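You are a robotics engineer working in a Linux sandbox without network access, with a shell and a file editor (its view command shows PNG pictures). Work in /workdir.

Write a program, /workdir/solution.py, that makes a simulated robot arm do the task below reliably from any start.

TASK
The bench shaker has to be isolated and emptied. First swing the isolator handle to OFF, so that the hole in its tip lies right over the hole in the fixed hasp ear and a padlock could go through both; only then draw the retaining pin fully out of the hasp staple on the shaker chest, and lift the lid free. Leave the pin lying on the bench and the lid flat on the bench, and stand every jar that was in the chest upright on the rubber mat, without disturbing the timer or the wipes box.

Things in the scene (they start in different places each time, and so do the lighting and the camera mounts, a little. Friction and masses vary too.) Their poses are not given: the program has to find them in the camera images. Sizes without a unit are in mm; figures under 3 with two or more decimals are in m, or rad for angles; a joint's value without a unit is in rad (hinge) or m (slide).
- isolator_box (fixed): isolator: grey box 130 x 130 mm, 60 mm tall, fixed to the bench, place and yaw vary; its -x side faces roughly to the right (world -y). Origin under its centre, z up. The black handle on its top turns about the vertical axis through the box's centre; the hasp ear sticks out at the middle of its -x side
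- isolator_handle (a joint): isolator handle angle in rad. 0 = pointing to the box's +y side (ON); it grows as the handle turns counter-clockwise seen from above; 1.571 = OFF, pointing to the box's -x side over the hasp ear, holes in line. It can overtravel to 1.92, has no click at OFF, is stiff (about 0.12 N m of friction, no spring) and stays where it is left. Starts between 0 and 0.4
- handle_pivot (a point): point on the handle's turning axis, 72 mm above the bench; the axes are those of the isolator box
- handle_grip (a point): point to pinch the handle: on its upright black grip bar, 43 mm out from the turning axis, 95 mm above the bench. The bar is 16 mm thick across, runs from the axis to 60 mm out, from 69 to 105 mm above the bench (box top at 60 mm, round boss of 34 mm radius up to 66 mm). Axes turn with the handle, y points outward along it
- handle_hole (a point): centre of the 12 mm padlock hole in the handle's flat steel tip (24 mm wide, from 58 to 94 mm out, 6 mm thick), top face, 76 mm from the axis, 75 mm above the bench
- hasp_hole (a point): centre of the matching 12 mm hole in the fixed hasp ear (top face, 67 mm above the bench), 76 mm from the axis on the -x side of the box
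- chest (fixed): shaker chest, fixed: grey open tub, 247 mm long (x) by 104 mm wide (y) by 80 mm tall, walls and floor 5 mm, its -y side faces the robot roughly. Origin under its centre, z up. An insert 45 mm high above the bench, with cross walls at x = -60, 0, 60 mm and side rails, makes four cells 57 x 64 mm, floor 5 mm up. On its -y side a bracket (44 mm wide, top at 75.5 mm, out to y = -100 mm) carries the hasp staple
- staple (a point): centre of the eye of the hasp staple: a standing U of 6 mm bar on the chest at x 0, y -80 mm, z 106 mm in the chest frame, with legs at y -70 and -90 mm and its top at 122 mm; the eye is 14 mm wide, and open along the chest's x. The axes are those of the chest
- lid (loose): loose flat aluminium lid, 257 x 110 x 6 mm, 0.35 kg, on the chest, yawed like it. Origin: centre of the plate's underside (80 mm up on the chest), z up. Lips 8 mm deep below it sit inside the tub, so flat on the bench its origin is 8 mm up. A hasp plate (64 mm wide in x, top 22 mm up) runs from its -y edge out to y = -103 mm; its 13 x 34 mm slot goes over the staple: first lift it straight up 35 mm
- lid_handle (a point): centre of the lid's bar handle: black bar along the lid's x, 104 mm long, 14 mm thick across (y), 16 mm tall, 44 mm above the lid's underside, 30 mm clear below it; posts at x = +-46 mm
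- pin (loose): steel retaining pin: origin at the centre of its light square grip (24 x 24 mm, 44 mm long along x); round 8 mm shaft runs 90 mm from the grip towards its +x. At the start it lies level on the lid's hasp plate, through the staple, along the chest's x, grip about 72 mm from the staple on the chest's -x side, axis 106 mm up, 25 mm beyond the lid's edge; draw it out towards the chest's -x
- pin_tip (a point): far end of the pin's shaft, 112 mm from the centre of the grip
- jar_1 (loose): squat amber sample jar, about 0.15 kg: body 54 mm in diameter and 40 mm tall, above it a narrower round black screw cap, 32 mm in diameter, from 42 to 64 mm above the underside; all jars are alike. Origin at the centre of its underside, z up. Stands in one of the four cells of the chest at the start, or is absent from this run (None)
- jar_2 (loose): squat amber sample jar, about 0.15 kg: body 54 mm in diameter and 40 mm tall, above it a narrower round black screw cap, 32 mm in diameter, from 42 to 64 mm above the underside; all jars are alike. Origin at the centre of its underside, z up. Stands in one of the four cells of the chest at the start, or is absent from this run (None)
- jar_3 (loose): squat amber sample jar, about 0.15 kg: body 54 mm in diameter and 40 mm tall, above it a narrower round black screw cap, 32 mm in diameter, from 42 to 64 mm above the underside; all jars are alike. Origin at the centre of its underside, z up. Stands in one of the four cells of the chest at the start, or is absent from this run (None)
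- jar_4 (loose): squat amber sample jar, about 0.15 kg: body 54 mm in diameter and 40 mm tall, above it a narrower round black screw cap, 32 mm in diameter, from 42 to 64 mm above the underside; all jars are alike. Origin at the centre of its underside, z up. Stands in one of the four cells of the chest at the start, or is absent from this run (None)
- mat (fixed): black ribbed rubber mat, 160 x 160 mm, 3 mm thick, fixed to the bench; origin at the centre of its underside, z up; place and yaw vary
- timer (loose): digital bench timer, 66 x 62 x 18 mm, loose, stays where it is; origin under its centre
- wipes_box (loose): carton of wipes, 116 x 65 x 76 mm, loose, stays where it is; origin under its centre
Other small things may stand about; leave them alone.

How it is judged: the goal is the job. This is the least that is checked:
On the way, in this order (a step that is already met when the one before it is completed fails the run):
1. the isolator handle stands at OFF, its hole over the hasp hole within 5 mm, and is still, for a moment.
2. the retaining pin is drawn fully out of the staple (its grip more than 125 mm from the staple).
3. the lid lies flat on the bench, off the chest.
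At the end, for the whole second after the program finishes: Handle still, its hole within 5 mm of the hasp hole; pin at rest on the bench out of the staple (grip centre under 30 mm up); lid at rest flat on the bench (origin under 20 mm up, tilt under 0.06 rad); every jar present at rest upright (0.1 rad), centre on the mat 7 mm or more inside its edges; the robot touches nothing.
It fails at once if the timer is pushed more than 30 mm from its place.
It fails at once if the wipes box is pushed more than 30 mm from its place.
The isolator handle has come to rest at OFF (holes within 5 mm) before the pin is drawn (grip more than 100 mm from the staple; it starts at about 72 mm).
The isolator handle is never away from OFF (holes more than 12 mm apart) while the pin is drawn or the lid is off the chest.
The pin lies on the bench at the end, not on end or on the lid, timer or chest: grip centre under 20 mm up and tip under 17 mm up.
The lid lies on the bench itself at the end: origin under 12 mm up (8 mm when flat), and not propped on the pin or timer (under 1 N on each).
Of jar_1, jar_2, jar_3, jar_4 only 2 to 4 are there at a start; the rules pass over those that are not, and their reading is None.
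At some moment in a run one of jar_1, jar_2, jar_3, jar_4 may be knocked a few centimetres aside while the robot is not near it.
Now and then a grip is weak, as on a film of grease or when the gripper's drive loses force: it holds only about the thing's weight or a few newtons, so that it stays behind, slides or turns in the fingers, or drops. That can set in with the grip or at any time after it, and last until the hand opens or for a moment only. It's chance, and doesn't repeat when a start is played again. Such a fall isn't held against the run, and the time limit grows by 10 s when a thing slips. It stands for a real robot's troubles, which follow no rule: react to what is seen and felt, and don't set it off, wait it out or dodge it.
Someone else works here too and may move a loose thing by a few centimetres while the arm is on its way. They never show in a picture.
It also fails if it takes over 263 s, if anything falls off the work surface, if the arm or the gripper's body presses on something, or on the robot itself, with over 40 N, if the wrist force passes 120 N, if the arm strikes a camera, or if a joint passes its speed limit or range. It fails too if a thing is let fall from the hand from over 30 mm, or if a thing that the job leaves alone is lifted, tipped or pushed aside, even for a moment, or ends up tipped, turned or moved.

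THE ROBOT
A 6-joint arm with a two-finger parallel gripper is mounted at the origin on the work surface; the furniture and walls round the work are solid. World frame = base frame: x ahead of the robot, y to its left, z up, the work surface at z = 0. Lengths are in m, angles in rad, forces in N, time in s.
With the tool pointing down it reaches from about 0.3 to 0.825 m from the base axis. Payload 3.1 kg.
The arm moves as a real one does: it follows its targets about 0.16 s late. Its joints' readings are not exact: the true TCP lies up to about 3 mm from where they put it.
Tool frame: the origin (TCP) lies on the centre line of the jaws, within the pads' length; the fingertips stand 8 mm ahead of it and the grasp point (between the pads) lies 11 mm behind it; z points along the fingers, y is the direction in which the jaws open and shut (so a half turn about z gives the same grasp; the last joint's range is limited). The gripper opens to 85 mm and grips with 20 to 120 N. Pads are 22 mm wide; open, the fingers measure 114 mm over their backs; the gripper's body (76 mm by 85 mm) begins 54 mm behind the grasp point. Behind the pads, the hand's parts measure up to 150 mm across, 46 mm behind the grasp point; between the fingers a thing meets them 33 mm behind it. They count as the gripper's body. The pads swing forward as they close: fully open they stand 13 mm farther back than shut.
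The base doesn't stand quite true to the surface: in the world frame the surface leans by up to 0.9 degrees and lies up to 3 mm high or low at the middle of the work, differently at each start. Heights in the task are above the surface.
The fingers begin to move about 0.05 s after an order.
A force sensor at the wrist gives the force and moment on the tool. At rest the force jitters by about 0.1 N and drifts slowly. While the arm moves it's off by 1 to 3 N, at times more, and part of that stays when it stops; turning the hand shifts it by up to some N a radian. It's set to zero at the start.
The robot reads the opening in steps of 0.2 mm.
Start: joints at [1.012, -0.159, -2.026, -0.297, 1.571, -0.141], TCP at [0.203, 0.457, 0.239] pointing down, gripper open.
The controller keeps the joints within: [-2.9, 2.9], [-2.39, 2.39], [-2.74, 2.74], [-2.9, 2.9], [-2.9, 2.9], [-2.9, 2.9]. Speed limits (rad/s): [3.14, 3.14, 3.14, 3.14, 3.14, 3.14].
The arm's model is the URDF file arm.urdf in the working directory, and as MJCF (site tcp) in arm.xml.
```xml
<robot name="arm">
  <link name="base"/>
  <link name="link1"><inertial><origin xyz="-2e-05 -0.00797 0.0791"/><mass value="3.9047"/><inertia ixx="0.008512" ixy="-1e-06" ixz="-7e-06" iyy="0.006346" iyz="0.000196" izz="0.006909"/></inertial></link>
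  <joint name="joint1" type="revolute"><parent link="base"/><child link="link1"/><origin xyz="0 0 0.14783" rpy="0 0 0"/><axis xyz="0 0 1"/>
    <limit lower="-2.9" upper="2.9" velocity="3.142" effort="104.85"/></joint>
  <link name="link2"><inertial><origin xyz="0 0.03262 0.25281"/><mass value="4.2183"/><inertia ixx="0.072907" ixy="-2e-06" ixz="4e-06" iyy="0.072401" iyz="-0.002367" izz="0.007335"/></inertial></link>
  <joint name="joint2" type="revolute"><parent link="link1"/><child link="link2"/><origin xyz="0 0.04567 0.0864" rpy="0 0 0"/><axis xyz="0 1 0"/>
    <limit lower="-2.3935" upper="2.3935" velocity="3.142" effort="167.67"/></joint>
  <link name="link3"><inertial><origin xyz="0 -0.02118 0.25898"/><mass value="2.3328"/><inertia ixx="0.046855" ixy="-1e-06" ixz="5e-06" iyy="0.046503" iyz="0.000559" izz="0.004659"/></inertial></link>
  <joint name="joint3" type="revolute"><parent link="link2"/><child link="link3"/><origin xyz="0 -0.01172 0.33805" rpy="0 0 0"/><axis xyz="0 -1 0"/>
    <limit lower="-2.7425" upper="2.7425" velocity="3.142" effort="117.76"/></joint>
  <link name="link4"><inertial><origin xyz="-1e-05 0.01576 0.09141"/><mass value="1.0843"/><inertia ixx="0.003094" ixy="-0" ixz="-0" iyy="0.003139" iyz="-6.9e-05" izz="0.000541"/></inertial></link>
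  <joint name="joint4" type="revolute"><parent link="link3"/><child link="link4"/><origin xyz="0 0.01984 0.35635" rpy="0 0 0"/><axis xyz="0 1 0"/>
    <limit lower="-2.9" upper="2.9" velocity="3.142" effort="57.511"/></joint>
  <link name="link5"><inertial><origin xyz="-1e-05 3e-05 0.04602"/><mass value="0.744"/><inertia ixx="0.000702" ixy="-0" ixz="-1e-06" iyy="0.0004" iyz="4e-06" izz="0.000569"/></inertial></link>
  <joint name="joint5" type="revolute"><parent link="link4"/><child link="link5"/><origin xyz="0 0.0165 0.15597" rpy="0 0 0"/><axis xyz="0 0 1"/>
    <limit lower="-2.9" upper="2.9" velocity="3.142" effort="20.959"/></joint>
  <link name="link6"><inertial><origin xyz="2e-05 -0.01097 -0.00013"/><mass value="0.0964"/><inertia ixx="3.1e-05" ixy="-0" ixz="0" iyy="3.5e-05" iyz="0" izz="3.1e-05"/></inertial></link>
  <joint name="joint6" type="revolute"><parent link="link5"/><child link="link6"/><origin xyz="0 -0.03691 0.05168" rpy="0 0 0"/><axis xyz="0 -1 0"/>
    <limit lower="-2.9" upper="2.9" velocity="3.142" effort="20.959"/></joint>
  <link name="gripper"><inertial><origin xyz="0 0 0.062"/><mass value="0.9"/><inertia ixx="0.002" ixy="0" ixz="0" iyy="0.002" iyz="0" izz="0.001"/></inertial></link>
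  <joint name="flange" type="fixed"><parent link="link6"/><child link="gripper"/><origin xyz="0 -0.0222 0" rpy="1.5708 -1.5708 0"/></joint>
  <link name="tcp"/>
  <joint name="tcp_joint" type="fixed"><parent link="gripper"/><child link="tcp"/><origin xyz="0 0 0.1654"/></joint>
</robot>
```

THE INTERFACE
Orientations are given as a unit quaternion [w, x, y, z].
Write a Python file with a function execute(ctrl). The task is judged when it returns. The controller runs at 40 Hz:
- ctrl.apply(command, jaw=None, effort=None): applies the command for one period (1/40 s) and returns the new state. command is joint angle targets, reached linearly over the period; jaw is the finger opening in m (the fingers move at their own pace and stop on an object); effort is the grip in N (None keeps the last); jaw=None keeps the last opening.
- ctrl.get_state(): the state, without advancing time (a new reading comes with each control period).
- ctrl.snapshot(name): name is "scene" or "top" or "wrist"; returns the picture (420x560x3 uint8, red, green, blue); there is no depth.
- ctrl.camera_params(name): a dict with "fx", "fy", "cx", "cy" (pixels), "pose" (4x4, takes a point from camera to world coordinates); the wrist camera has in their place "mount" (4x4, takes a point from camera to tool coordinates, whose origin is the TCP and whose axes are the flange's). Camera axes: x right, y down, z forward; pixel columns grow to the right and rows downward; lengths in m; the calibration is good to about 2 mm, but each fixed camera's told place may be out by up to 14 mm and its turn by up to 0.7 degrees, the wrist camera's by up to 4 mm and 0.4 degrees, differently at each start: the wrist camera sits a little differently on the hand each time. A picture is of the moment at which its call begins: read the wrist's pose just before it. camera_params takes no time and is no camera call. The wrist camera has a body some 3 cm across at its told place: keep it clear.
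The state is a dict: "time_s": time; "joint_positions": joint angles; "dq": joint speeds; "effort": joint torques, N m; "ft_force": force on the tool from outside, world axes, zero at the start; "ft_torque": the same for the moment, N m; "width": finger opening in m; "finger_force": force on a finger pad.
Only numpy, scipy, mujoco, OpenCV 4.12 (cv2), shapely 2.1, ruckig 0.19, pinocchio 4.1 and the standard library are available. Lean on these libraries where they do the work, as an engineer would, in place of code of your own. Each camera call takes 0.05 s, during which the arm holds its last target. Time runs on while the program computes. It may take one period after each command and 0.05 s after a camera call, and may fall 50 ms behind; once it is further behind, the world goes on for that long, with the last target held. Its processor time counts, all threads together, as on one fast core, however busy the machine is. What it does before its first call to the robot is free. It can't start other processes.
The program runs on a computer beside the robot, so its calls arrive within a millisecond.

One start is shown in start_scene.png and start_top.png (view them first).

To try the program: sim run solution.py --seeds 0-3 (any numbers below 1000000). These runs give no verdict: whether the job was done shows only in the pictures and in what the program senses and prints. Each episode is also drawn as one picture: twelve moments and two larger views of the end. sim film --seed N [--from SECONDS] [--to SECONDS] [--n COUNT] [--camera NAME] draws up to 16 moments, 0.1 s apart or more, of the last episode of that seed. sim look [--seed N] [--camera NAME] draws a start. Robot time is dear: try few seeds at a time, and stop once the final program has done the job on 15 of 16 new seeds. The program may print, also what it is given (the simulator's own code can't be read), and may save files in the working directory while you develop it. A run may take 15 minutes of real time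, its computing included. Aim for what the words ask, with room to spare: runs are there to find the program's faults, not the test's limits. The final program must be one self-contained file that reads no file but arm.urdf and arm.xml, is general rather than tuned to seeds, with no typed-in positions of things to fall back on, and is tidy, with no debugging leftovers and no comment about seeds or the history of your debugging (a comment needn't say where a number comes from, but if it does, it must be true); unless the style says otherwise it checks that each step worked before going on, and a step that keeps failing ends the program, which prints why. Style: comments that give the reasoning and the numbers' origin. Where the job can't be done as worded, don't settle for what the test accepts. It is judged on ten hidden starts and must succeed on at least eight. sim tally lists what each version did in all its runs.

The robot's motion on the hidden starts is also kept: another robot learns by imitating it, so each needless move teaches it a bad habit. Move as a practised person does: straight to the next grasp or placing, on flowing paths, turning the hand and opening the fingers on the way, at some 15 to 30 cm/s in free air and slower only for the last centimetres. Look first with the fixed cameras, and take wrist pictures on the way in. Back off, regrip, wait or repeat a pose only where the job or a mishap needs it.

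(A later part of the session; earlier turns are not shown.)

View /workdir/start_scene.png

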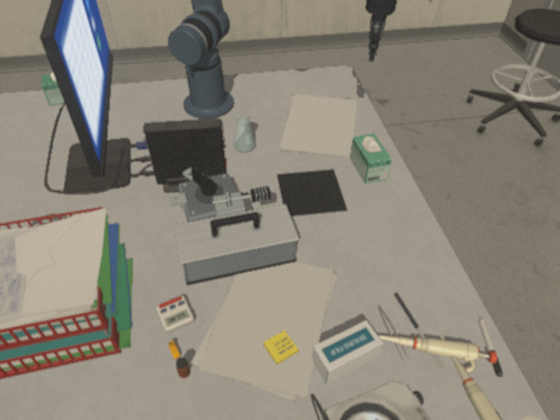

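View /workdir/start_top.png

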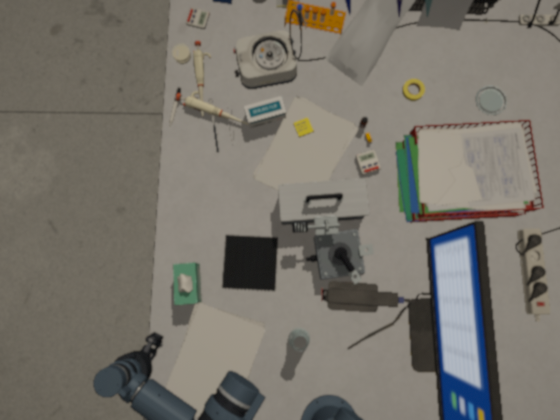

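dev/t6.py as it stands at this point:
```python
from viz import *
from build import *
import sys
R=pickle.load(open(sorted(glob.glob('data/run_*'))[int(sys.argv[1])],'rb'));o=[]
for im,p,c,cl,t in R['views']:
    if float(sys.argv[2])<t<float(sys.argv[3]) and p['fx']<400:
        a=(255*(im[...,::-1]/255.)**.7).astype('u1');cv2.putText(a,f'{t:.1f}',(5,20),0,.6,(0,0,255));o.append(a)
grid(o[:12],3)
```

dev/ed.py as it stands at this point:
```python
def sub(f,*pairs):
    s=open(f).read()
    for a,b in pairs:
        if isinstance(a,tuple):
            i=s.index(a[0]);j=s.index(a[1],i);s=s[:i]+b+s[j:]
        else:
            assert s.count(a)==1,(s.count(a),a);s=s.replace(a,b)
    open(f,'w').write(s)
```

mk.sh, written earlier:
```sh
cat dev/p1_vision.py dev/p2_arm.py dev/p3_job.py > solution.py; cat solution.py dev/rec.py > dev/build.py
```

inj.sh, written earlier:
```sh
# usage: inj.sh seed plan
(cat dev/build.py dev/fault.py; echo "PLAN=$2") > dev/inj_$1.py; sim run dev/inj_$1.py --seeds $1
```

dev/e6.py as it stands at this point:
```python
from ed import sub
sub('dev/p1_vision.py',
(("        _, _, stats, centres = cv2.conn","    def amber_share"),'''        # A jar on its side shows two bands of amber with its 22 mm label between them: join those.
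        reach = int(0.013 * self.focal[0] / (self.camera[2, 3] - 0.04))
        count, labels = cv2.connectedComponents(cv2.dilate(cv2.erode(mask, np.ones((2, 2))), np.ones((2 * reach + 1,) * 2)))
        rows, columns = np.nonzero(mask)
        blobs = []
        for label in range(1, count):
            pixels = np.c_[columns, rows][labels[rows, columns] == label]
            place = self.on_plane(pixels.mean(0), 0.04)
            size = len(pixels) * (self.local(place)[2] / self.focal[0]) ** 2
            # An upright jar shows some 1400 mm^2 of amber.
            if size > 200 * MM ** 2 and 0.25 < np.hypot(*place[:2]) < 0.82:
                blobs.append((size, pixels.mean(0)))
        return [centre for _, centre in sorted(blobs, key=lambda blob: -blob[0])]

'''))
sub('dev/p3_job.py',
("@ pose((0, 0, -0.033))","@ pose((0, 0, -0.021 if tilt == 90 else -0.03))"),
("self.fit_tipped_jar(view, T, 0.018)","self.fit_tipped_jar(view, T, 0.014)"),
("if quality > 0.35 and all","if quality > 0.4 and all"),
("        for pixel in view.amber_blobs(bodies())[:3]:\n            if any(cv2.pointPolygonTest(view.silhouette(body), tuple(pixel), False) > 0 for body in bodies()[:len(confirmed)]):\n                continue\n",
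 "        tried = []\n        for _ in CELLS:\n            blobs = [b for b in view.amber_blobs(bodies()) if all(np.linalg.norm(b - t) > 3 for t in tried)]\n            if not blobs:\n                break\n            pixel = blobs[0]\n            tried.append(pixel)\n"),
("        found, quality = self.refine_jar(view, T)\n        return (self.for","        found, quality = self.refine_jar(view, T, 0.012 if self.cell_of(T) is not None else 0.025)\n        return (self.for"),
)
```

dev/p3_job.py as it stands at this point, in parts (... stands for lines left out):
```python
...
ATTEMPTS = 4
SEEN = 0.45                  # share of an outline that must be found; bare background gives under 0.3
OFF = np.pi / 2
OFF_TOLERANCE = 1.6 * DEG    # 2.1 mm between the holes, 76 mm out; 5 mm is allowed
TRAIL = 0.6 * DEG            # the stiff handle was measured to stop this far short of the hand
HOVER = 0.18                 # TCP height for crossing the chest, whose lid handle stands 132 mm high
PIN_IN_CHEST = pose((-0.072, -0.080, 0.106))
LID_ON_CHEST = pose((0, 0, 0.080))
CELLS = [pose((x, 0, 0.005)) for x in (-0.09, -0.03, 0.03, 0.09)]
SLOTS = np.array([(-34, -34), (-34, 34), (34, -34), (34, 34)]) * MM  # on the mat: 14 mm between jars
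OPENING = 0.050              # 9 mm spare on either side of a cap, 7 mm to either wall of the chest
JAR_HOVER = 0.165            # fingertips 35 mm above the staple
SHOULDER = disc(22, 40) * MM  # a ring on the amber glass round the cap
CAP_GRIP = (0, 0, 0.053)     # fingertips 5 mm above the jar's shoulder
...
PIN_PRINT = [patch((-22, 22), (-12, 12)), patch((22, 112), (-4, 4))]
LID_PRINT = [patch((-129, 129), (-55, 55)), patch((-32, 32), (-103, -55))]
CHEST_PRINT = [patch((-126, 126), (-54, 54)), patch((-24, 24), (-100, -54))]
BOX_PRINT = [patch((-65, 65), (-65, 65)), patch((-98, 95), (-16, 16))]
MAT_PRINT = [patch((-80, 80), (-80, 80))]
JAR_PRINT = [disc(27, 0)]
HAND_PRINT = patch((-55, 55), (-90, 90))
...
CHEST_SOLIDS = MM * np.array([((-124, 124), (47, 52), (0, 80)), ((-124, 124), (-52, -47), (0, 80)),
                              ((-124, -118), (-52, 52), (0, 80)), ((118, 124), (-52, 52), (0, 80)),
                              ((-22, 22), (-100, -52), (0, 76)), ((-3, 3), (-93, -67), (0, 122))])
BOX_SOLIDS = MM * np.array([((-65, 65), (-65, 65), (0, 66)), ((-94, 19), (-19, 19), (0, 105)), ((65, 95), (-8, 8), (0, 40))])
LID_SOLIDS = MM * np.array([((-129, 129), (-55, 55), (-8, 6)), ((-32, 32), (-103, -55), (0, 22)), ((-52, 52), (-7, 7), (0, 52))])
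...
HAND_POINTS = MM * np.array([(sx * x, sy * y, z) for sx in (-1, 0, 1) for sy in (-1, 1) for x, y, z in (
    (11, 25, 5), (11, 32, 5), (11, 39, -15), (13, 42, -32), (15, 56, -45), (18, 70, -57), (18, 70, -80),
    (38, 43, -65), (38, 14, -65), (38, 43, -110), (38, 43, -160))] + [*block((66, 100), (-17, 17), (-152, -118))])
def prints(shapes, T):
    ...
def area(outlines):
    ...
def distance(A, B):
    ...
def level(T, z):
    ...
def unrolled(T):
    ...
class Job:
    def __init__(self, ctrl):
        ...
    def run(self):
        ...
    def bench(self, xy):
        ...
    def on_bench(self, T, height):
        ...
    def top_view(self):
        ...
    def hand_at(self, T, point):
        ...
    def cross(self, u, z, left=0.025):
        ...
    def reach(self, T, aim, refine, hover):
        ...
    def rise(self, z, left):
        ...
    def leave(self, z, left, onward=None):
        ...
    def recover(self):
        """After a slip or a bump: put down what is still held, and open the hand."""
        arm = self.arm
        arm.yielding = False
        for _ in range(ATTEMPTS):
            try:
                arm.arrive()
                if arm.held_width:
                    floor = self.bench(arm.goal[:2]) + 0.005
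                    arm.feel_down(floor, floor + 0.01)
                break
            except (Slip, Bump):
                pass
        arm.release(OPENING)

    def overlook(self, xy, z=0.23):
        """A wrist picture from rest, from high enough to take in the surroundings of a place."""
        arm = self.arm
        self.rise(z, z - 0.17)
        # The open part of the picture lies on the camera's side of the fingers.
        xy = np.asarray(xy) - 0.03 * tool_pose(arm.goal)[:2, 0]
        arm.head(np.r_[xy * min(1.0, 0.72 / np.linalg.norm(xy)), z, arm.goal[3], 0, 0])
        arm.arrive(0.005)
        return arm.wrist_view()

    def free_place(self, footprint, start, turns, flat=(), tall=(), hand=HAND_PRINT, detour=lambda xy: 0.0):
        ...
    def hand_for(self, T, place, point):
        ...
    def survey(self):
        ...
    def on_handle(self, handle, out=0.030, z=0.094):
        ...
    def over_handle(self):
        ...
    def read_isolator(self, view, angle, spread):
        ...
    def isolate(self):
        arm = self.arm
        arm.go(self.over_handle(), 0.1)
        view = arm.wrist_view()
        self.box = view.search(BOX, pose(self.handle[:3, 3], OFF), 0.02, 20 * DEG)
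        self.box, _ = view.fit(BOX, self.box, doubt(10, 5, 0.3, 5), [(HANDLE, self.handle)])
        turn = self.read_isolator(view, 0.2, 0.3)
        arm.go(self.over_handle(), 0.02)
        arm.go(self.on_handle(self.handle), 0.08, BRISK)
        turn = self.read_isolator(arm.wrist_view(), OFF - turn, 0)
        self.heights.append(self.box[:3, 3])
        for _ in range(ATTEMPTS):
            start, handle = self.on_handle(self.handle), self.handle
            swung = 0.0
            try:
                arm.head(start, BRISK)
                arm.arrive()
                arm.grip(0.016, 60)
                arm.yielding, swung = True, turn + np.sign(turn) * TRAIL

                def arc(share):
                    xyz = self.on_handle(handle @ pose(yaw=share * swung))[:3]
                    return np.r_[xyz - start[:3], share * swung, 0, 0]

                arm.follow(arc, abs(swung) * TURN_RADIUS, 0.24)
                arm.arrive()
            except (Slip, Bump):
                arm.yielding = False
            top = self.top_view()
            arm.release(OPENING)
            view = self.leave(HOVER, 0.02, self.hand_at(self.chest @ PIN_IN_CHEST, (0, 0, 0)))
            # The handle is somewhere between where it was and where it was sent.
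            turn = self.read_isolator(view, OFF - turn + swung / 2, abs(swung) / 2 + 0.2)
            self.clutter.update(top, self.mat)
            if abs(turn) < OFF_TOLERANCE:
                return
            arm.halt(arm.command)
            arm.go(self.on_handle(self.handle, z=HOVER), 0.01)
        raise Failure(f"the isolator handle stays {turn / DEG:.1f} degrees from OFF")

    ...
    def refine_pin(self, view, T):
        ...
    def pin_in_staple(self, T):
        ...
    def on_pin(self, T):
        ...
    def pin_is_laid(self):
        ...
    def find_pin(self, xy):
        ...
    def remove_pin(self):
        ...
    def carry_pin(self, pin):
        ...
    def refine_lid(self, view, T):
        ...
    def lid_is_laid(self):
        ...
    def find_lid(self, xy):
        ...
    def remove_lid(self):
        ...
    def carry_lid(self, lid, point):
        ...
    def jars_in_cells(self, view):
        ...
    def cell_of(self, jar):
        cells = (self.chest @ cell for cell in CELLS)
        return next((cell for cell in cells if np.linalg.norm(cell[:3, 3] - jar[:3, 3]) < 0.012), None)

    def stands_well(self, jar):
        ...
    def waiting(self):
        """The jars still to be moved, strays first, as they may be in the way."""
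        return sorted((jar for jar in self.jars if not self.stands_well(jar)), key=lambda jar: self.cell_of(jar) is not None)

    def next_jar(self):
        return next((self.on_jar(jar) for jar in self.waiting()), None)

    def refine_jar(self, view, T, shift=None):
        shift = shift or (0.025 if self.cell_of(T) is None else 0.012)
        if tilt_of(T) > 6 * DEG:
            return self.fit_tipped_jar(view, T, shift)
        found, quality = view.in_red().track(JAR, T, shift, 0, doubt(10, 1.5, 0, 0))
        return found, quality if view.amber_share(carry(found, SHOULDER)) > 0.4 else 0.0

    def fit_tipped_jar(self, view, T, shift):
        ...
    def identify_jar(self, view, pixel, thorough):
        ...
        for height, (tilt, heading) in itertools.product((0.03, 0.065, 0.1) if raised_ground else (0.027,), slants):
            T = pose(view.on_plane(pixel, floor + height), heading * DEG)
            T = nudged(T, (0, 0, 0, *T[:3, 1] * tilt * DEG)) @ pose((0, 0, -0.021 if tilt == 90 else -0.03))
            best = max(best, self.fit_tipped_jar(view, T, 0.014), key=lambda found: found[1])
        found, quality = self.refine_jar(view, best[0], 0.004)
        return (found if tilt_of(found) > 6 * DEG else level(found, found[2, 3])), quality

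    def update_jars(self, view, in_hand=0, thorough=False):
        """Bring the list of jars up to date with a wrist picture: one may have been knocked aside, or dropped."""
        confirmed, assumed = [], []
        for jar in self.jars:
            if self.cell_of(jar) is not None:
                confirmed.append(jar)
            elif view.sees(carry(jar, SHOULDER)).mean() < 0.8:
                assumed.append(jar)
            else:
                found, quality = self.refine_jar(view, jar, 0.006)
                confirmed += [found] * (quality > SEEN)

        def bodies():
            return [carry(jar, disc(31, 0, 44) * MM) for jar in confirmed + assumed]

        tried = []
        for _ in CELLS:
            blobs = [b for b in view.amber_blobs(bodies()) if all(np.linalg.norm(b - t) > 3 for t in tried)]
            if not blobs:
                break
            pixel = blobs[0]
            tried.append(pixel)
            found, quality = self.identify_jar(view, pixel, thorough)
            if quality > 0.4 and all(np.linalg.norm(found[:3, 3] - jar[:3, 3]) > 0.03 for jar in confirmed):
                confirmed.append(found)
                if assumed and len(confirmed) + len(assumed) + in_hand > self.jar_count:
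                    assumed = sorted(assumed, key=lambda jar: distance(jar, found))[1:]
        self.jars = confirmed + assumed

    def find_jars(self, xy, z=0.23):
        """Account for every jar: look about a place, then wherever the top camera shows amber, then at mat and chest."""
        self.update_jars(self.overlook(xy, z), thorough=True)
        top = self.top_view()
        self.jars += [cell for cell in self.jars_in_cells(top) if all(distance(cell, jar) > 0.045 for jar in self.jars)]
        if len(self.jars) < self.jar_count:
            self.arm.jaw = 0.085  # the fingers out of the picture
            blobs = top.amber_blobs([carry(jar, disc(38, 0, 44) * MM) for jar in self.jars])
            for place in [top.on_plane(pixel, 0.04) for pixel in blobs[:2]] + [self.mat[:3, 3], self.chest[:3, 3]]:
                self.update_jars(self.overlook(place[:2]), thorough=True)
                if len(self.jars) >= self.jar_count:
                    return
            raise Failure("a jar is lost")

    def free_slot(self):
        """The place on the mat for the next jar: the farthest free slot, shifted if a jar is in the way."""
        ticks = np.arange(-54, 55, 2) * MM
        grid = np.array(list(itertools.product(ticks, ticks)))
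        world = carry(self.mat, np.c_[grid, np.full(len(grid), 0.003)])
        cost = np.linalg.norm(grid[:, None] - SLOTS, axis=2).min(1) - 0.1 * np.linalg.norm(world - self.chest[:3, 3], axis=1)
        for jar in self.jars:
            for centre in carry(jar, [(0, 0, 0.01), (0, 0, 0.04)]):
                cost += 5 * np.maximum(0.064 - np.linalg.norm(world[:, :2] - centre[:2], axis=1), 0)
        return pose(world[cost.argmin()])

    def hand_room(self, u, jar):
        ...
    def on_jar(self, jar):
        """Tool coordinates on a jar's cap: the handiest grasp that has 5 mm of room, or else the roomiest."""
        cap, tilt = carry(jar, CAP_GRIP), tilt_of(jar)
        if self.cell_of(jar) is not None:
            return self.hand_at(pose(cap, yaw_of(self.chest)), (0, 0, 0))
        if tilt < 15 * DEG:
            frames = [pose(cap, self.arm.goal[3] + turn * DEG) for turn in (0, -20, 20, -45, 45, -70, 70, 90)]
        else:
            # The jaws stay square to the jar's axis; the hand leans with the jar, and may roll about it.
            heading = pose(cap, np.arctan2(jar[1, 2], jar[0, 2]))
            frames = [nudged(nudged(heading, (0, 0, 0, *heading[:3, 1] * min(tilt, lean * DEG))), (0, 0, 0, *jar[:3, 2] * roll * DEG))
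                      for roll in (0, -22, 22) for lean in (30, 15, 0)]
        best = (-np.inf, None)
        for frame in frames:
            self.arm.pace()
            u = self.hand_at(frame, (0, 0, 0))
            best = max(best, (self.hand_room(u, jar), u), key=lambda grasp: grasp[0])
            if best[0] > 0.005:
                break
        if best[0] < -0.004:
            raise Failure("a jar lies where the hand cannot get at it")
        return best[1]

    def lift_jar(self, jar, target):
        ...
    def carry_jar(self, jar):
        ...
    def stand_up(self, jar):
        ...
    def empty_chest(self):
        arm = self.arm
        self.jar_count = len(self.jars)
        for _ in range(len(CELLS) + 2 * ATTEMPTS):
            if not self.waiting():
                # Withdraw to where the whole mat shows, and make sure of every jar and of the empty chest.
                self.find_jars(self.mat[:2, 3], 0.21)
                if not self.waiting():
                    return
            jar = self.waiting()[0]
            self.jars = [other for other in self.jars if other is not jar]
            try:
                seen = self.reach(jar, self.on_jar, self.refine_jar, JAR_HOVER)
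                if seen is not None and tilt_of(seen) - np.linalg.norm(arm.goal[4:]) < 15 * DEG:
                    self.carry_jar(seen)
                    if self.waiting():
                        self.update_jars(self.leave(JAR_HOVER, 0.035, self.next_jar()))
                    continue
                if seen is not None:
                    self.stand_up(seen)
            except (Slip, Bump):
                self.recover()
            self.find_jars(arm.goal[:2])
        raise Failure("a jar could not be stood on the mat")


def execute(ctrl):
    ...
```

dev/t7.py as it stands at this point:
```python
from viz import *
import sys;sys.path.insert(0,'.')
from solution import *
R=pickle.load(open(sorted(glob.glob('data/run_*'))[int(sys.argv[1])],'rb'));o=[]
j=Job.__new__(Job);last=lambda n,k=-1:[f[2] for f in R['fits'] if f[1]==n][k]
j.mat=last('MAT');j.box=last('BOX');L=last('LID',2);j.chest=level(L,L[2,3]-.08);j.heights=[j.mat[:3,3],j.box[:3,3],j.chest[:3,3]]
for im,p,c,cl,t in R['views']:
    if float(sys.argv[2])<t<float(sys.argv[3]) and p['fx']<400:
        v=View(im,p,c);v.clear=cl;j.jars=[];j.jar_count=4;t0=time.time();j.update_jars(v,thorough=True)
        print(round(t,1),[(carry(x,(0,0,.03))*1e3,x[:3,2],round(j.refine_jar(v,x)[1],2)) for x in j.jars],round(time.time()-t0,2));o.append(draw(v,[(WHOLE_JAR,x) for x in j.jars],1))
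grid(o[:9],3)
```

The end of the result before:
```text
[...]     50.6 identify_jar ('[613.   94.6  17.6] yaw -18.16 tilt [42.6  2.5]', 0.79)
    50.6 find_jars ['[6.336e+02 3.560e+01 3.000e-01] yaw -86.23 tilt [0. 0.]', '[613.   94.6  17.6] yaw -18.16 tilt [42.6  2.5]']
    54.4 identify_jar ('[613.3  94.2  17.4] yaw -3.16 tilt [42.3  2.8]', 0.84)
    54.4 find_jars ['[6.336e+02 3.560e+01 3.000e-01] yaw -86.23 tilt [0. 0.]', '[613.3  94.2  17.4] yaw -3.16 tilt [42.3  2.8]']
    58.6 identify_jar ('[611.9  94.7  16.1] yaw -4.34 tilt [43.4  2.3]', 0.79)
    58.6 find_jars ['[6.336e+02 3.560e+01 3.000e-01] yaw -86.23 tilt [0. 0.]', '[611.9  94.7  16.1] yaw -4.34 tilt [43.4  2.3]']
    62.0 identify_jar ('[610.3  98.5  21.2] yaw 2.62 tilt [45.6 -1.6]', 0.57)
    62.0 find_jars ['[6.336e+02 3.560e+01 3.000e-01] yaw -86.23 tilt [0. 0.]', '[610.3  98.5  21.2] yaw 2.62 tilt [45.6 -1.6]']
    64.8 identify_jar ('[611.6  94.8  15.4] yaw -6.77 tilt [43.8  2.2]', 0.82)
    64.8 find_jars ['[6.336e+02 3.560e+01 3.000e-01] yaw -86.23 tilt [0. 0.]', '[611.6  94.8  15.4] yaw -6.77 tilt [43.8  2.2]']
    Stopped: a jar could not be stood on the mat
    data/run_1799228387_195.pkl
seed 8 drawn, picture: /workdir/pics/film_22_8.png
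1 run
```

```bash
cd /workdir; python dev/t6.py -2 35 43; cp /tmp/a.png /tmp/b.png; python dev/t6.py -1 25 37; python - <<'E'
import cv2,numpy as np
a=cv2.imread('/tmp/a.png');b=cv2.imread('/tmp/b.png');cv2.imwrite('/tmp/a.png',np.vstack([b[:420],a[:840]]))
import pickle,glob
np.set_printoptions(precision=3,suppress=True,linewidth=200)
for k,(t0,t1) in ((-2,(37.5,43)),(-1,(26.5,36))):
  R=pickle.load(open(sorted(glob.glob('data/run_*'))[k],'rb'))
  for s,c,p in R['log'][::8]:
    if t0<s['time_s']<t1: print(round(s['time_s'],1),c,s['ft_force'].round(0),round(s['width'],3))
  print([(round(R['views'][i][4],1),round(q,2)) for i,n,T,q in R['fits'] if sum(f[0]==i for f in R['fits'])<5 and R['views'][i][4]>t0])
E
```

View /tmp/a.png

```text
37.6 [ 0.577  0.076  0.166  0.711  0.098 -0.122] [-1. -1. -2.] 0.05
37.8 [ 0.579  0.072  0.148  0.675  0.102 -0.128] [ 0.  1. -0.] 0.05
38.0 [ 0.575  0.079  0.153  0.701  0.106 -0.126] [-0. -1.  1.] 0.05
38.2 [ 0.565  0.093  0.152  0.753  0.115 -0.122] [0. 1. 1.] 0.05
38.5 [ 0.564  0.094  0.151  0.778  0.115 -0.122] [-0. -0. -0.] 0.05
38.7 [ 0.563  0.095  0.157  0.912  0.111 -0.123] [ 1. -0.  1.] 0.05
38.9 [ 0.563  0.096  0.161  1.064  0.106 -0.124] [-0.  0.  1.] 0.05
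39.1 [ 0.562  0.096  0.148  1.1    0.105 -0.124] [1. 1. 2.] 0.05
39.3 [ 0.561  0.095  0.158  1.1    0.105 -0.124] [-0.  0.  1.] 0.05
39.5 [ 0.558  0.092  0.179  1.1    0.105 -0.124] [-1. -0. -2.] 0.05
39.7 [ 0.555  0.087  0.193  1.1    0.091 -0.108] [-1. -1.  1.] 0.05
39.9 [ 0.549  0.073  0.215  1.1    0.037 -0.044] [-1. -1.  0.] 0.05
40.1 [ 0.548  0.069  0.229  1.1    0.002 -0.002] [-0. -1.  1.] 0.05
41.0 [0.548 0.069 0.23  1.1   0.    0.   ] [-0. -0. -0.] 0.05
41.1 [0.549 0.061 0.23  1.1   0.    0.   ] [ 0. -0.  0.] 0.074
41.4 [0.553 0.026 0.23  1.1   0.    0.   ] [-1.  1. -0.] 0.085
41.5 [ 0.558 -0.028  0.23   1.1    0.     0.   ] [-1. -1.  1.] 0.085
41.8 [ 0.564 -0.084  0.23   1.1    0.     0.   ] [0. 0. 0.] 0.085
42.0 [ 0.57 -0.14  0.23  1.1   0.    0.  ] [-1.  0. -1.] 0.085
42.1 [ 0.576 -0.195  0.23   1.1    0.     0.   ] [ 1. -1. -0.] 0.085
42.4 [ 0.582 -0.251  0.23   1.1    0.     0.   ] [-0. -1.  0.] 0.085
[(37.7, 0.52), (38.2, 0.5), (39.0, 0.53)]
26.5 [0.557 0.128 0.229 1.617 0.    0.   ] [ 1.  0. -0.] 0.05
26.7 [0.567 0.125 0.223 1.461 0.    0.   ] [0. 0. 1.] 0.05
26.9 [0.585 0.118 0.21  1.17  0.    0.   ] [-1.  1.  1.] 0.05
27.1 [0.605 0.111 0.197 0.859 0.    0.   ] [1. 1. 1.] 0.05
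27.3 [0.625 0.104 0.184 0.548 0.    0.   ] [ 1.  1. -1.] 0.05
27.5 [0.644 0.098 0.172 0.259 0.    0.   ] [-1.  2. -1.] 0.05
27.7 [0.653 0.094 0.16  0.111 0.    0.   ] [-1.  1. -1.] 0.05
28.0 [ 0.654  0.094  0.152  0.096 -0.001  0.007] [-1.  2.  1.] 0.05
28.2 [ 0.654  0.095  0.155  0.092 -0.009  0.118] [-1.  1.  1.] 0.05
28.4 [ 0.654  0.096  0.16   0.083 -0.025  0.337] [-1.  2. -1.] 0.05
28.6 [ 0.654  0.097  0.161  0.076 -0.037  0.497] [ 1.  2. -0.] 0.05
28.8 [ 0.656  0.098  0.148  0.075 -0.039  0.521] [-0.  2.  1.] 0.05
29.0 [ 0.662  0.098  0.159  0.075 -0.039  0.521] [1. 2. 0.] 0.05
29.2 [ 0.673  0.099  0.178  0.075 -0.039  0.521] [-0.  3.  1.] 0.05
29.4 [ 0.676  0.099  0.187  0.075 -0.036  0.479] [-0.  2.  2.] 0.05
29.6 [ 0.676  0.099  0.203  0.075 -0.022  0.297] [ 0.  2. -1.] 0.05
29.8 [ 0.668  0.098  0.222  0.075 -0.006  0.087] [0. 1. 1.] 0.05
30.0 [ 0.644  0.097  0.23   0.075 -0.     0.003] [-0.  1.  1.] 0.05
30.2 [ 0.627  0.095  0.23   0.075  0.    -0.   ] [-1.  1.  0.] 0.05
31.0 [0.626 0.095 0.23  0.075 0.    0.   ] [-0.  2. -0.] 0.05
31.2 [0.63  0.096 0.22  0.06  0.001 0.038] [-2.  1.  1.] 0.05
31.4 [0.642 0.096 0.192 0.014 0.004 0.154] [-1.  1. -0.] 0.05
31.6 [ 0.651  0.097  0.163 -0.024  0.007  0.248] [ 1.  3. -1.] 0.05
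31.9 [ 0.654  0.097  0.149 -0.029  0.008  0.261] [ 0.  2. -1.] 0.05
32.1 [ 0.657  0.097  0.163 -0.029  0.008  0.261] [-1.  2. -0.] 0.05
32.3 [ 0.663  0.097  0.183 -0.029  0.008  0.26 ] [0. 1. 1.] 0.05
32.5 [ 0.654  0.097  0.196 -0.029  0.006  0.205] [ 1.  3. -1.] 0.05
32.7 [ 0.632  0.098  0.219 -0.029  0.002  0.068] [1. 2. 2.] 0.05
32.9 [ 0.624  0.098  0.23  -0.029  0.     0.001] [-1.  0.  1.] 0.05
33.1 [ 0.624  0.098  0.23  -0.029 -0.    -0.   ] [-0.  3.  0.] 0.05
33.9 [ 0.626  0.098  0.225 -0.022 -0.001  0.02 ] [-1.  2. -0.] 0.05
34.1 [ 0.637  0.097  0.2    0.01  -0.007  0.122] [-1.  1.  1.] 0.05
34.3 [ 0.649  0.097  0.17   0.045 -0.013  0.232] [-0.  3. -1.] 0.05
34.5 [ 0.653  0.097  0.152  0.054 -0.014  0.26 ] [0. 2. 1.] 0.05
34.7 [ 0.653  0.097  0.156  0.062 -0.022  0.329] [-1.  2.  1.] 0.05
34.9 [ 0.653  0.097  0.16   0.079 -0.038  0.466] [-1.  2. -0.] 0.05
35.2 [ 0.654  0.098  0.152  0.085 -0.044  0.514] [-0.  2. -1.] 0.05
35.4 [ 0.66   0.098  0.162  0.085 -0.044  0.514] [-1.  3.  1.] 0.05
35.6 [ 0.671  0.099  0.181  0.085 -0.044  0.514] [0. 1. 0.] 0.05
35.8 [ 0.674  0.099  0.19   0.085 -0.04   0.472] [1. 1. 2.] 0.05
36.0 [ 0.674  0.099  0.205  0.085 -0.025  0.291] [ 1.  1. -1.] 0.05
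[(27.8, 0.84), (28.7, 0.4), (31.7, 0.5), (34.4, 0.58), (35.0, 0.37), (38.2, 0.77), (38.9, 0.48), (42.0, 0.83), (42.7, 0.48), (46.0, 0.79), (46.6, 0.41), (49.3, 0.52), (52.0, 0.6), (52.6, 0.42), (56.1, 0.84), (56.8, 0.43), (60.1, 0.76), (60.7, 0.69), (63.4, 0.5)]
```

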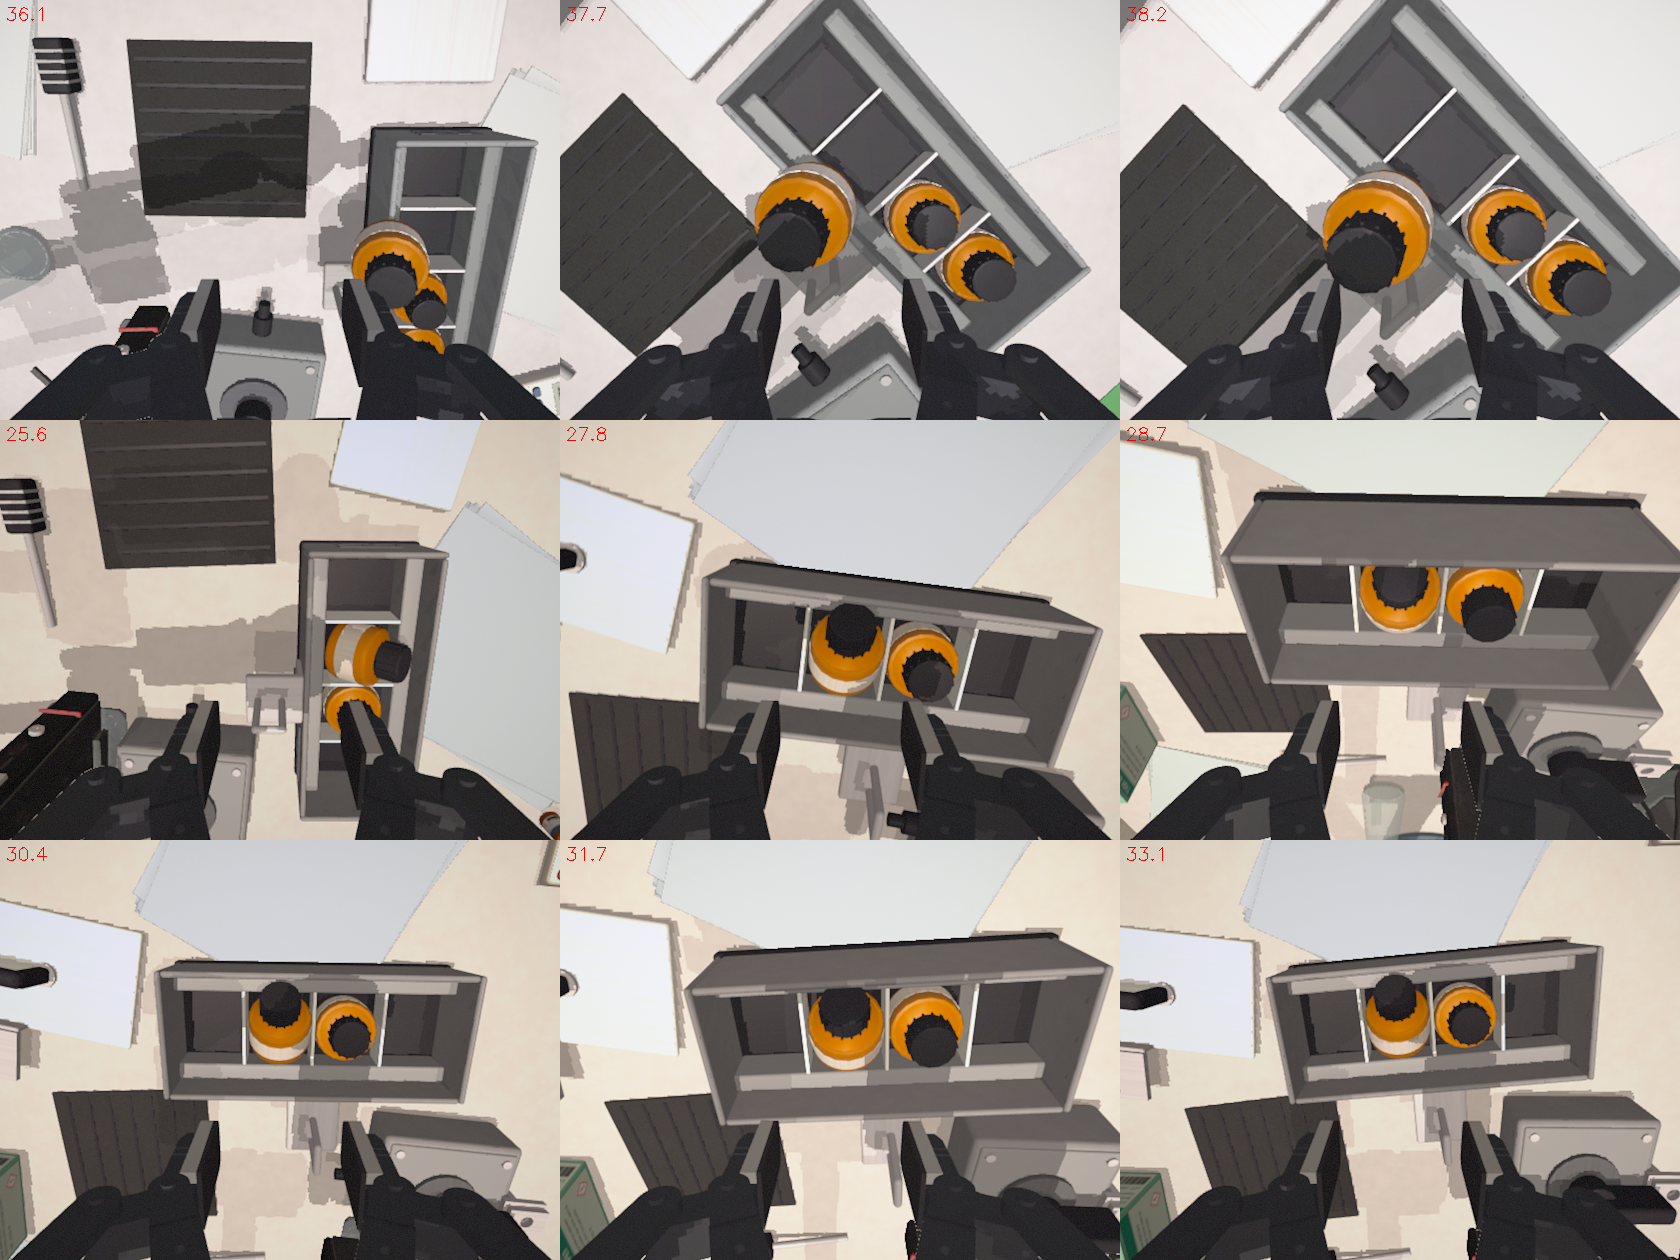

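```bash
cd /workdir; cat > dev/e8.py <<'E'
from ed import sub
sub('dev/p3_job.py',
(("    def refine_jar(self","    def update_jars"),'''    def askew(self, jar):
        """Tipped, or perched on something."""
        return tilt_of(jar) > 6 * DEG or jar[2, 3] - self.bench(jar[:2, 3]) > 0.018

    def fit_upright_jar(self, view, T, shift):
        found, quality = view.in_red().track(JAR, T, shift, 0, doubt(10, 1.5, 0, 0))
        return found, quality if view.amber_share(carry(found, SHOULDER)) > 0.4 else 0.0

    def fit_any_jar(self, view, T, shift):
        """Fit a jar at any slant and height; the quality also counts that the colours lie where they should."""
        middle = pose((0, 0, 0.03))
        parts = [Part(part.vertices / MM - (0, 0, 30), part.shade, part.layer, part.contrast) for part in WHOLE_JAR]
        red = view.in_red()
        found, quality = red.fit(parts, red.search(parts, T @ middle, shift, 0), doubt(15, 15, 12, 12))
        found = found @ np.linalg.inv(middle)
        glass = carry(found, disc(26, 36.5) * MM)
        facing = (glass - carry(found, (0, 0, 0.03))) @ (view.camera[:3, 3] - found[:3, 3]) > 0
        cap = view.amber_share(carry(found, disc(10, 56, 62) * MM))
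        return found, quality * (0.4 + 0.6 * view.amber_share(glass[facing])) * (1 - cap)

    def refine_jar(self, view, T):
        if not self.askew(T):
            return self.fit_upright_jar(view, T, 0.025 if self.cell_of(T) is None else 0.012)
        # A leaning hand has a poor view; unless it is clear, the look from above stands while amber shows there.
        found, quality = self.fit_any_jar(view, T, 0.02)
        if quality < 0.7 and view.amber_share(carry(T, disc(20, 5, 20, 36) * MM)) > 0.35:
            return T, 1.0
        return found, quality

    def identify_jar(self, view, pixel, thorough):
        """The pose of the jar that shows amber at a pixel: upright if that fits well, else the best of all slants."""
        floor = self.bench(view.on_plane(pixel, 0.04)[:2])
        upright = self.fit_upright_jar(view, pose(view.on_plane(pixel, floor + 0.042) - (0, 0, 0.039)), 0.02)
        if upright[1] > 0.6 or not thorough:
            return upright
        centre = shapely.points(view.on_plane(pixel, floor + 0.06)[:2])
        high_ground = area([*prints(CHEST_PRINT, self.chest), *prints(BOX_PRINT, self.box), *prints(LID_PRINT, self.lid)])
        heights, tilts = ((0.035, 0.07, 0.11), (30, 60, 90)) if high_ground.distance(centre) < 0.02 else ((0.027,), (90,))
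        fits = []
        for height, (tilt, heading) in itertools.product(heights, [(0, 0), *itertools.product(tilts, range(0, 360, 30))]):
            T = pose(view.on_plane(pixel, floor + height), heading * DEG)
            T = nudged(T, (0, 0, 0, *T[:3, 1] * tilt * DEG)) @ pose((0, 0, -0.021 if tilt == 90 else -0.033))
            fits.append(self.fit_any_jar(view, T, 0.014))
        for count in (6, 3, 1):
            fits = [self.fit_any_jar(view, T, 0.003) for T, _ in sorted(fits, key=lambda fit: -fit[1])[:count]]
        found, quality = max(upright, fits[0], key=lambda fit: fit[1])
        return (found if tilt_of(found) > 6 * DEG else level(found, found[2, 3])), quality

'''),
("            if self.cell_of(jar) is not None:\n                confirmed.append(jar)","            if self.cell_of(jar) is not None or self.askew(jar):\n                confirmed.append(jar)"),
("self.refine_jar(view, jar, 0.006)","self.fit_upright_jar(view, jar, 0.006)"),
("        return next((cell for cell in cells if np.linalg.norm(cell[:3, 3] - jar[:3, 3]) < 0.012), None)","        return next((cell for cell in cells if np.linalg.norm(carry(cell, CAP_GRIP) - carry(jar, CAP_GRIP)) < 0.012), None)"),
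(("    def find_jars","    def free_slot"),'''    def look_for_jars(self, xy, z=0.23):
        """Look about a place, and once more from right above a jar that is askew off to the side."""
        self.update_jars(self.overlook(xy, z), thorough=True)
        for jar in [jar for jar in self.jars if self.askew(jar)]:
            middle = carry(jar, (0, 0, 0.03))[:2]
            if np.linalg.norm(middle - xy) > 0.03:
                self.jars = [other for other in self.jars if other is not jar]
                self.update_jars(self.overlook(middle), thorough=True)

    def find_jars(self, xy, z=0.23):
        """Account for every jar: look about a place, then wherever the top camera shows amber, then at mat and chest."""
        self.look_for_jars(xy, z)
        top = self.top_view()
        self.jars += [cell for cell in self.jars_in_cells(top) if all(distance(cell, jar) > 0.045 for jar in self.jars)]
        if len(self.jars) < self.jar_count:
            self.arm.jaw = 0.085  # the fingers out of the picture
            blobs = top.amber_blobs([carry(jar, disc(38, 0, 44) * MM) for jar in self.jars])
            places = [top.on_plane(pixel, 0.04)[:2] for pixel in blobs]
            places = [place for place in places if self.work_area().distance(shapely.points(place)) < 0.09]
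            for place in places[:2] + [self.mat[:2, 3], self.chest[:2, 3]]:
                self.look_for_jars(place)
                if len(self.jars) >= self.jar_count:
                    return
            raise Failure("a jar is lost")

'''),
("    def overlook(self, xy, z=0.23):",'''    def work_area(self):
        """The stretch of bench over which the arm is known to have free air."""
        return area([np.vstack([*prints([patch((-160, 160), (-160, 160))], self.mat), *prints(CHEST_PRINT, self.chest),
                                *prints(LID_PRINT, self.lid), self.box[None, :3, 3]])])

    def overlook(self, xy, z=0.23):'''),
("        arm.head(np.r_[xy * min(1.0, 0.72","        xy = shapely.get_coordinates(shapely.shortest_line(self.work_area(), shapely.points(xy)))[0]\n        arm.head(np.r_[xy * min(1.0, 0.72"),
("                seen = self.reach(jar, self.on_jar, self.refine_jar, JAR_HOVER)\n","                grasp = self.on_jar(jar) - np.r_[carry(jar, CAP_GRIP), 0, 0, 0]\n                seen = self.reach(jar, lambda T: grasp + np.r_[carry(T, CAP_GRIP), 0, 0, 0], self.refine_jar, JAR_HOVER)\n"),
("            except (Slip, Bump):\n                self.recover()\n            self.find_jars(arm.goal[:2])","            except (Slip, Bump):\n                self.recover()\n            self.find_jars(arm.goal[:2])"),
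)
sub('dev/t7.py',("j.heights=","j.lid=last('LID');j.heights="))
E
python dev/e8.py; sh dev/mk.sh; python dev/t7.py -2 35 41; python dev/t7.py -1 25 34;  sh dev/inj.sh 7 "[(32,1.0,.3,3)]" > /tmp/i7 & sh dev/inj.sh 8 "[(32,.8,.3,3),(32,9,0,0)]" > /tmp/i6; wait; cat /tmp/i7 /tmp/i6
```

```text
36.1 [(array([583.95,  93.17,  99.26]), array([-0.26, -0.14,  0.96]), 0.74)] 1.24
37.7 [(array([628.79,  29.81,  30.16]), array([-0.,  0.,  1.]), 0.71), (array([581.22, 102.54, 109.29]), array([-0.17,  0.03,  0.98]), 0.78), (array([629.46, -28.37,  30.3 ]), array([-0.,  0.,  1.]), 0.68)] 1.58
38.2 [] 1.44
39.0 [(array([584.37,  93.1 ,  99.59]), array([-0.39,  0.24,  0.89]), 1.0), (array([628.95,  29.78,  30.73]), array([-0., -0.,  1.]), 0.69)] 1.52
40.3 [(array([628.95,  29.08,  30.33]), array([-0., -0.,  1.]), 0.72), (array([581.08, 101.29, 103.82]), array([-0.23,  0.04,  0.97]), 0.75), (array([629.6 , -29.09,  30.09]), array([-0.,  0.,  1.]), 0.76)] 1.44
25.6 [(array([637.5 ,  93.92,  39.84]), array([0.57, 0.16, 0.81]), 0.73), (array([631.35,  36.27,  29.31]), array([0., 0., 1.]), 0.87)] 1.45
27.8 [(array([638.07,  86.97,  47.01]), array([0.68, 0.37, 0.63]), 1.0), (array([630.61,  37.36,  29.66]), array([-0.,  0.,  1.]), 0.76)] 1.28
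28.7 [] 1.61
30.4 [] 1.5
31.7 [] 1.63
33.1 [] 1.46
seed 7: ran (57.81 s, 1.63 s of it while the program computed)
  peaks (forces smoothed over 0.04 s; joint_speed as a share of its limit): {'wrist_N': 19.48, 'joint_speed': 0.43}; upsets: ['jar_2 knocked at 29.2 s']
  printed:
    7.2 isolate 90.01
    13.4 remove_pin [324.1 263.6  12.6] yaw -94.59 tilt [-0.5 -5.2]
    20.8 remove_lid ('[648.4 355.3   7.8] yaw -94.27 tilt [ 0.7 -0.7]', 3)
    24.5 INJECT 32 [0.631 0.09  0.147]
    25.5 recover [0.508 0.174 0.148]
    26.5 identify_jar ('[601.5  87.9  48.1] yaw -172.48 tilt [-26.7  -6.4]', 0.53)
    28.2 identify_jar ('[587.9 100.4  75.7] yaw -174.44 tilt [-12.8   2.4]', 0.76)
    28.2 find_jars ['[6.33e+02 2.96e+01 5.00e-01] yaw -94.29 tilt [0. 0.]', '[ 6.285e+02 -3.030e+01  5.000e-01] yaw -94.29 tilt [0. 0.]', '[587.9 100.4  75.7] yaw -174.44 tilt [-12.8   2.4]']
    38.9 recover [0.633 0.03  0.119]
    40.0 identify_jar ('[629.3  29.   -1.7] yaw -0.00 tilt [-0.  0.]', 0.85)
    40.0 find_jars ['[ 6.285e+02 -3.030e+01  5.000e-01] yaw -94.29 tilt [0. 0.]', '[629.3  29.   -1.7] yaw -0.00 tilt [-0.  0.]', '[424.9 227.8   1.7] yaw -0.00 tilt [0. 0.]']
    49.0 identify_jar ('[629.4  28.9  -1.7] yaw 0.00 tilt [-0.  0.]', 0.84)
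    49.0 find_jars ['[629.4  28.9  -1.7] yaw 0.00 tilt [-0.  0.]', '[ 4.253e+02  2.270e+02 -3.000e-01] yaw -0.00 tilt [-0.  0.]', '[418.6 163.2   0.8] yaw -0.00 tilt [0. 0.]']
    56.3 find_jars ['[425.  227.1   0.5] yaw -0.00 tilt [-0.  0.]', '[418.8 162.9   1.4] yaw -0.00 tilt [0. 0.]', '[492.7 223.3   0.5] yaw -0.00 tilt [-0. -0.]']
    56.3 empty_chest [[-33.0, 33.0, 3.0], [-33.0, -32.0, 4.0], [35.0, 35.0, 3.0]]
    Done: isolator OFF, pin and lid on the bench, 3 jars on the mat.
    data/run_1799228869_553.pkl
seed 7 drawn, picture: /workdir/pics/film_24_7.png
1 run
seed 8: ran (57.5 s, 1.95 s of it while the program computed)
  peaks (forces smoothed over 0.04 s; joint_speed as a share of its limit): {'wrist_N': 46.34, 'joint_speed': 0.49}; upsets: ['jar_3 knocked at 17.3 s']
  printed:
    7.2 isolate 90.11
    13.1 remove_pin [325.5 197.6  13.3] yaw -86.60 tilt [ 0.4 -4.3]
    20.6 remove_lid ('[660.5 349.7   3.3] yaw -98.49 tilt [0.9 0. ]', 2)
    24.1 INJECT 32 [0.627 0.097 0.128]
    24.9 recover [0.548 0.163 0.147]
    25.9 identify_jar ('[619.2  87.6  12.6] yaw 31.68 tilt [37.1  8.1]', 0.77)
    27.7 identify_jar ('[616.7  94.2  20.8] yaw 2.61 tilt [38.3  4.1]', 0.85)
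    27.7 find_jars ['[633.6  34.8  -0.9] yaw -86.45 tilt [0. 0.]', '[616.7  94.2  20.8] yaw 2.61 tilt [38.3  4.1]']
    31.0 recover [0.663 0.098 0.083]
    32.7 identify_jar ('[615.4  92.8  30.3] yaw -9.84 tilt [41.8  4.9]', 0.67)
    32.7 find_jars ['[633.6  34.8  -0.9] yaw -86.45 tilt [0. 0.]', '[615.4  92.8  30.3] yaw -9.84 tilt [41.8  4.9]']
    41.3 identify_jar ('[770.8 138.6  -3. ] yaw -0.00 tilt [ 0. -0.]', 0.73)
    41.3 find_jars ['[633.6  34.8  -0.9] yaw -86.45 tilt [0. 0.]', '[770.8 138.6  -3. ] yaw -0.00 tilt [ 0. -0.]']
    56.0 find_jars ['[424.9 264.4   0.5] yaw -0.00 tilt [ 0. -0.]', '[492.6 272.1  -0.6] yaw 0.00 tilt [ 0. -0.]']
    56.0 empty_chest [[-34.0, 35.0, 4.0], [34.0, 36.0, 3.0]]
    Done: isolator OFF, pin and lid on the bench, 2 jars on the mat.
    data/run_1799228876_572.pkl
seed 8 drawn, picture: /workdir/pics/film_25_8.png
1 run
```

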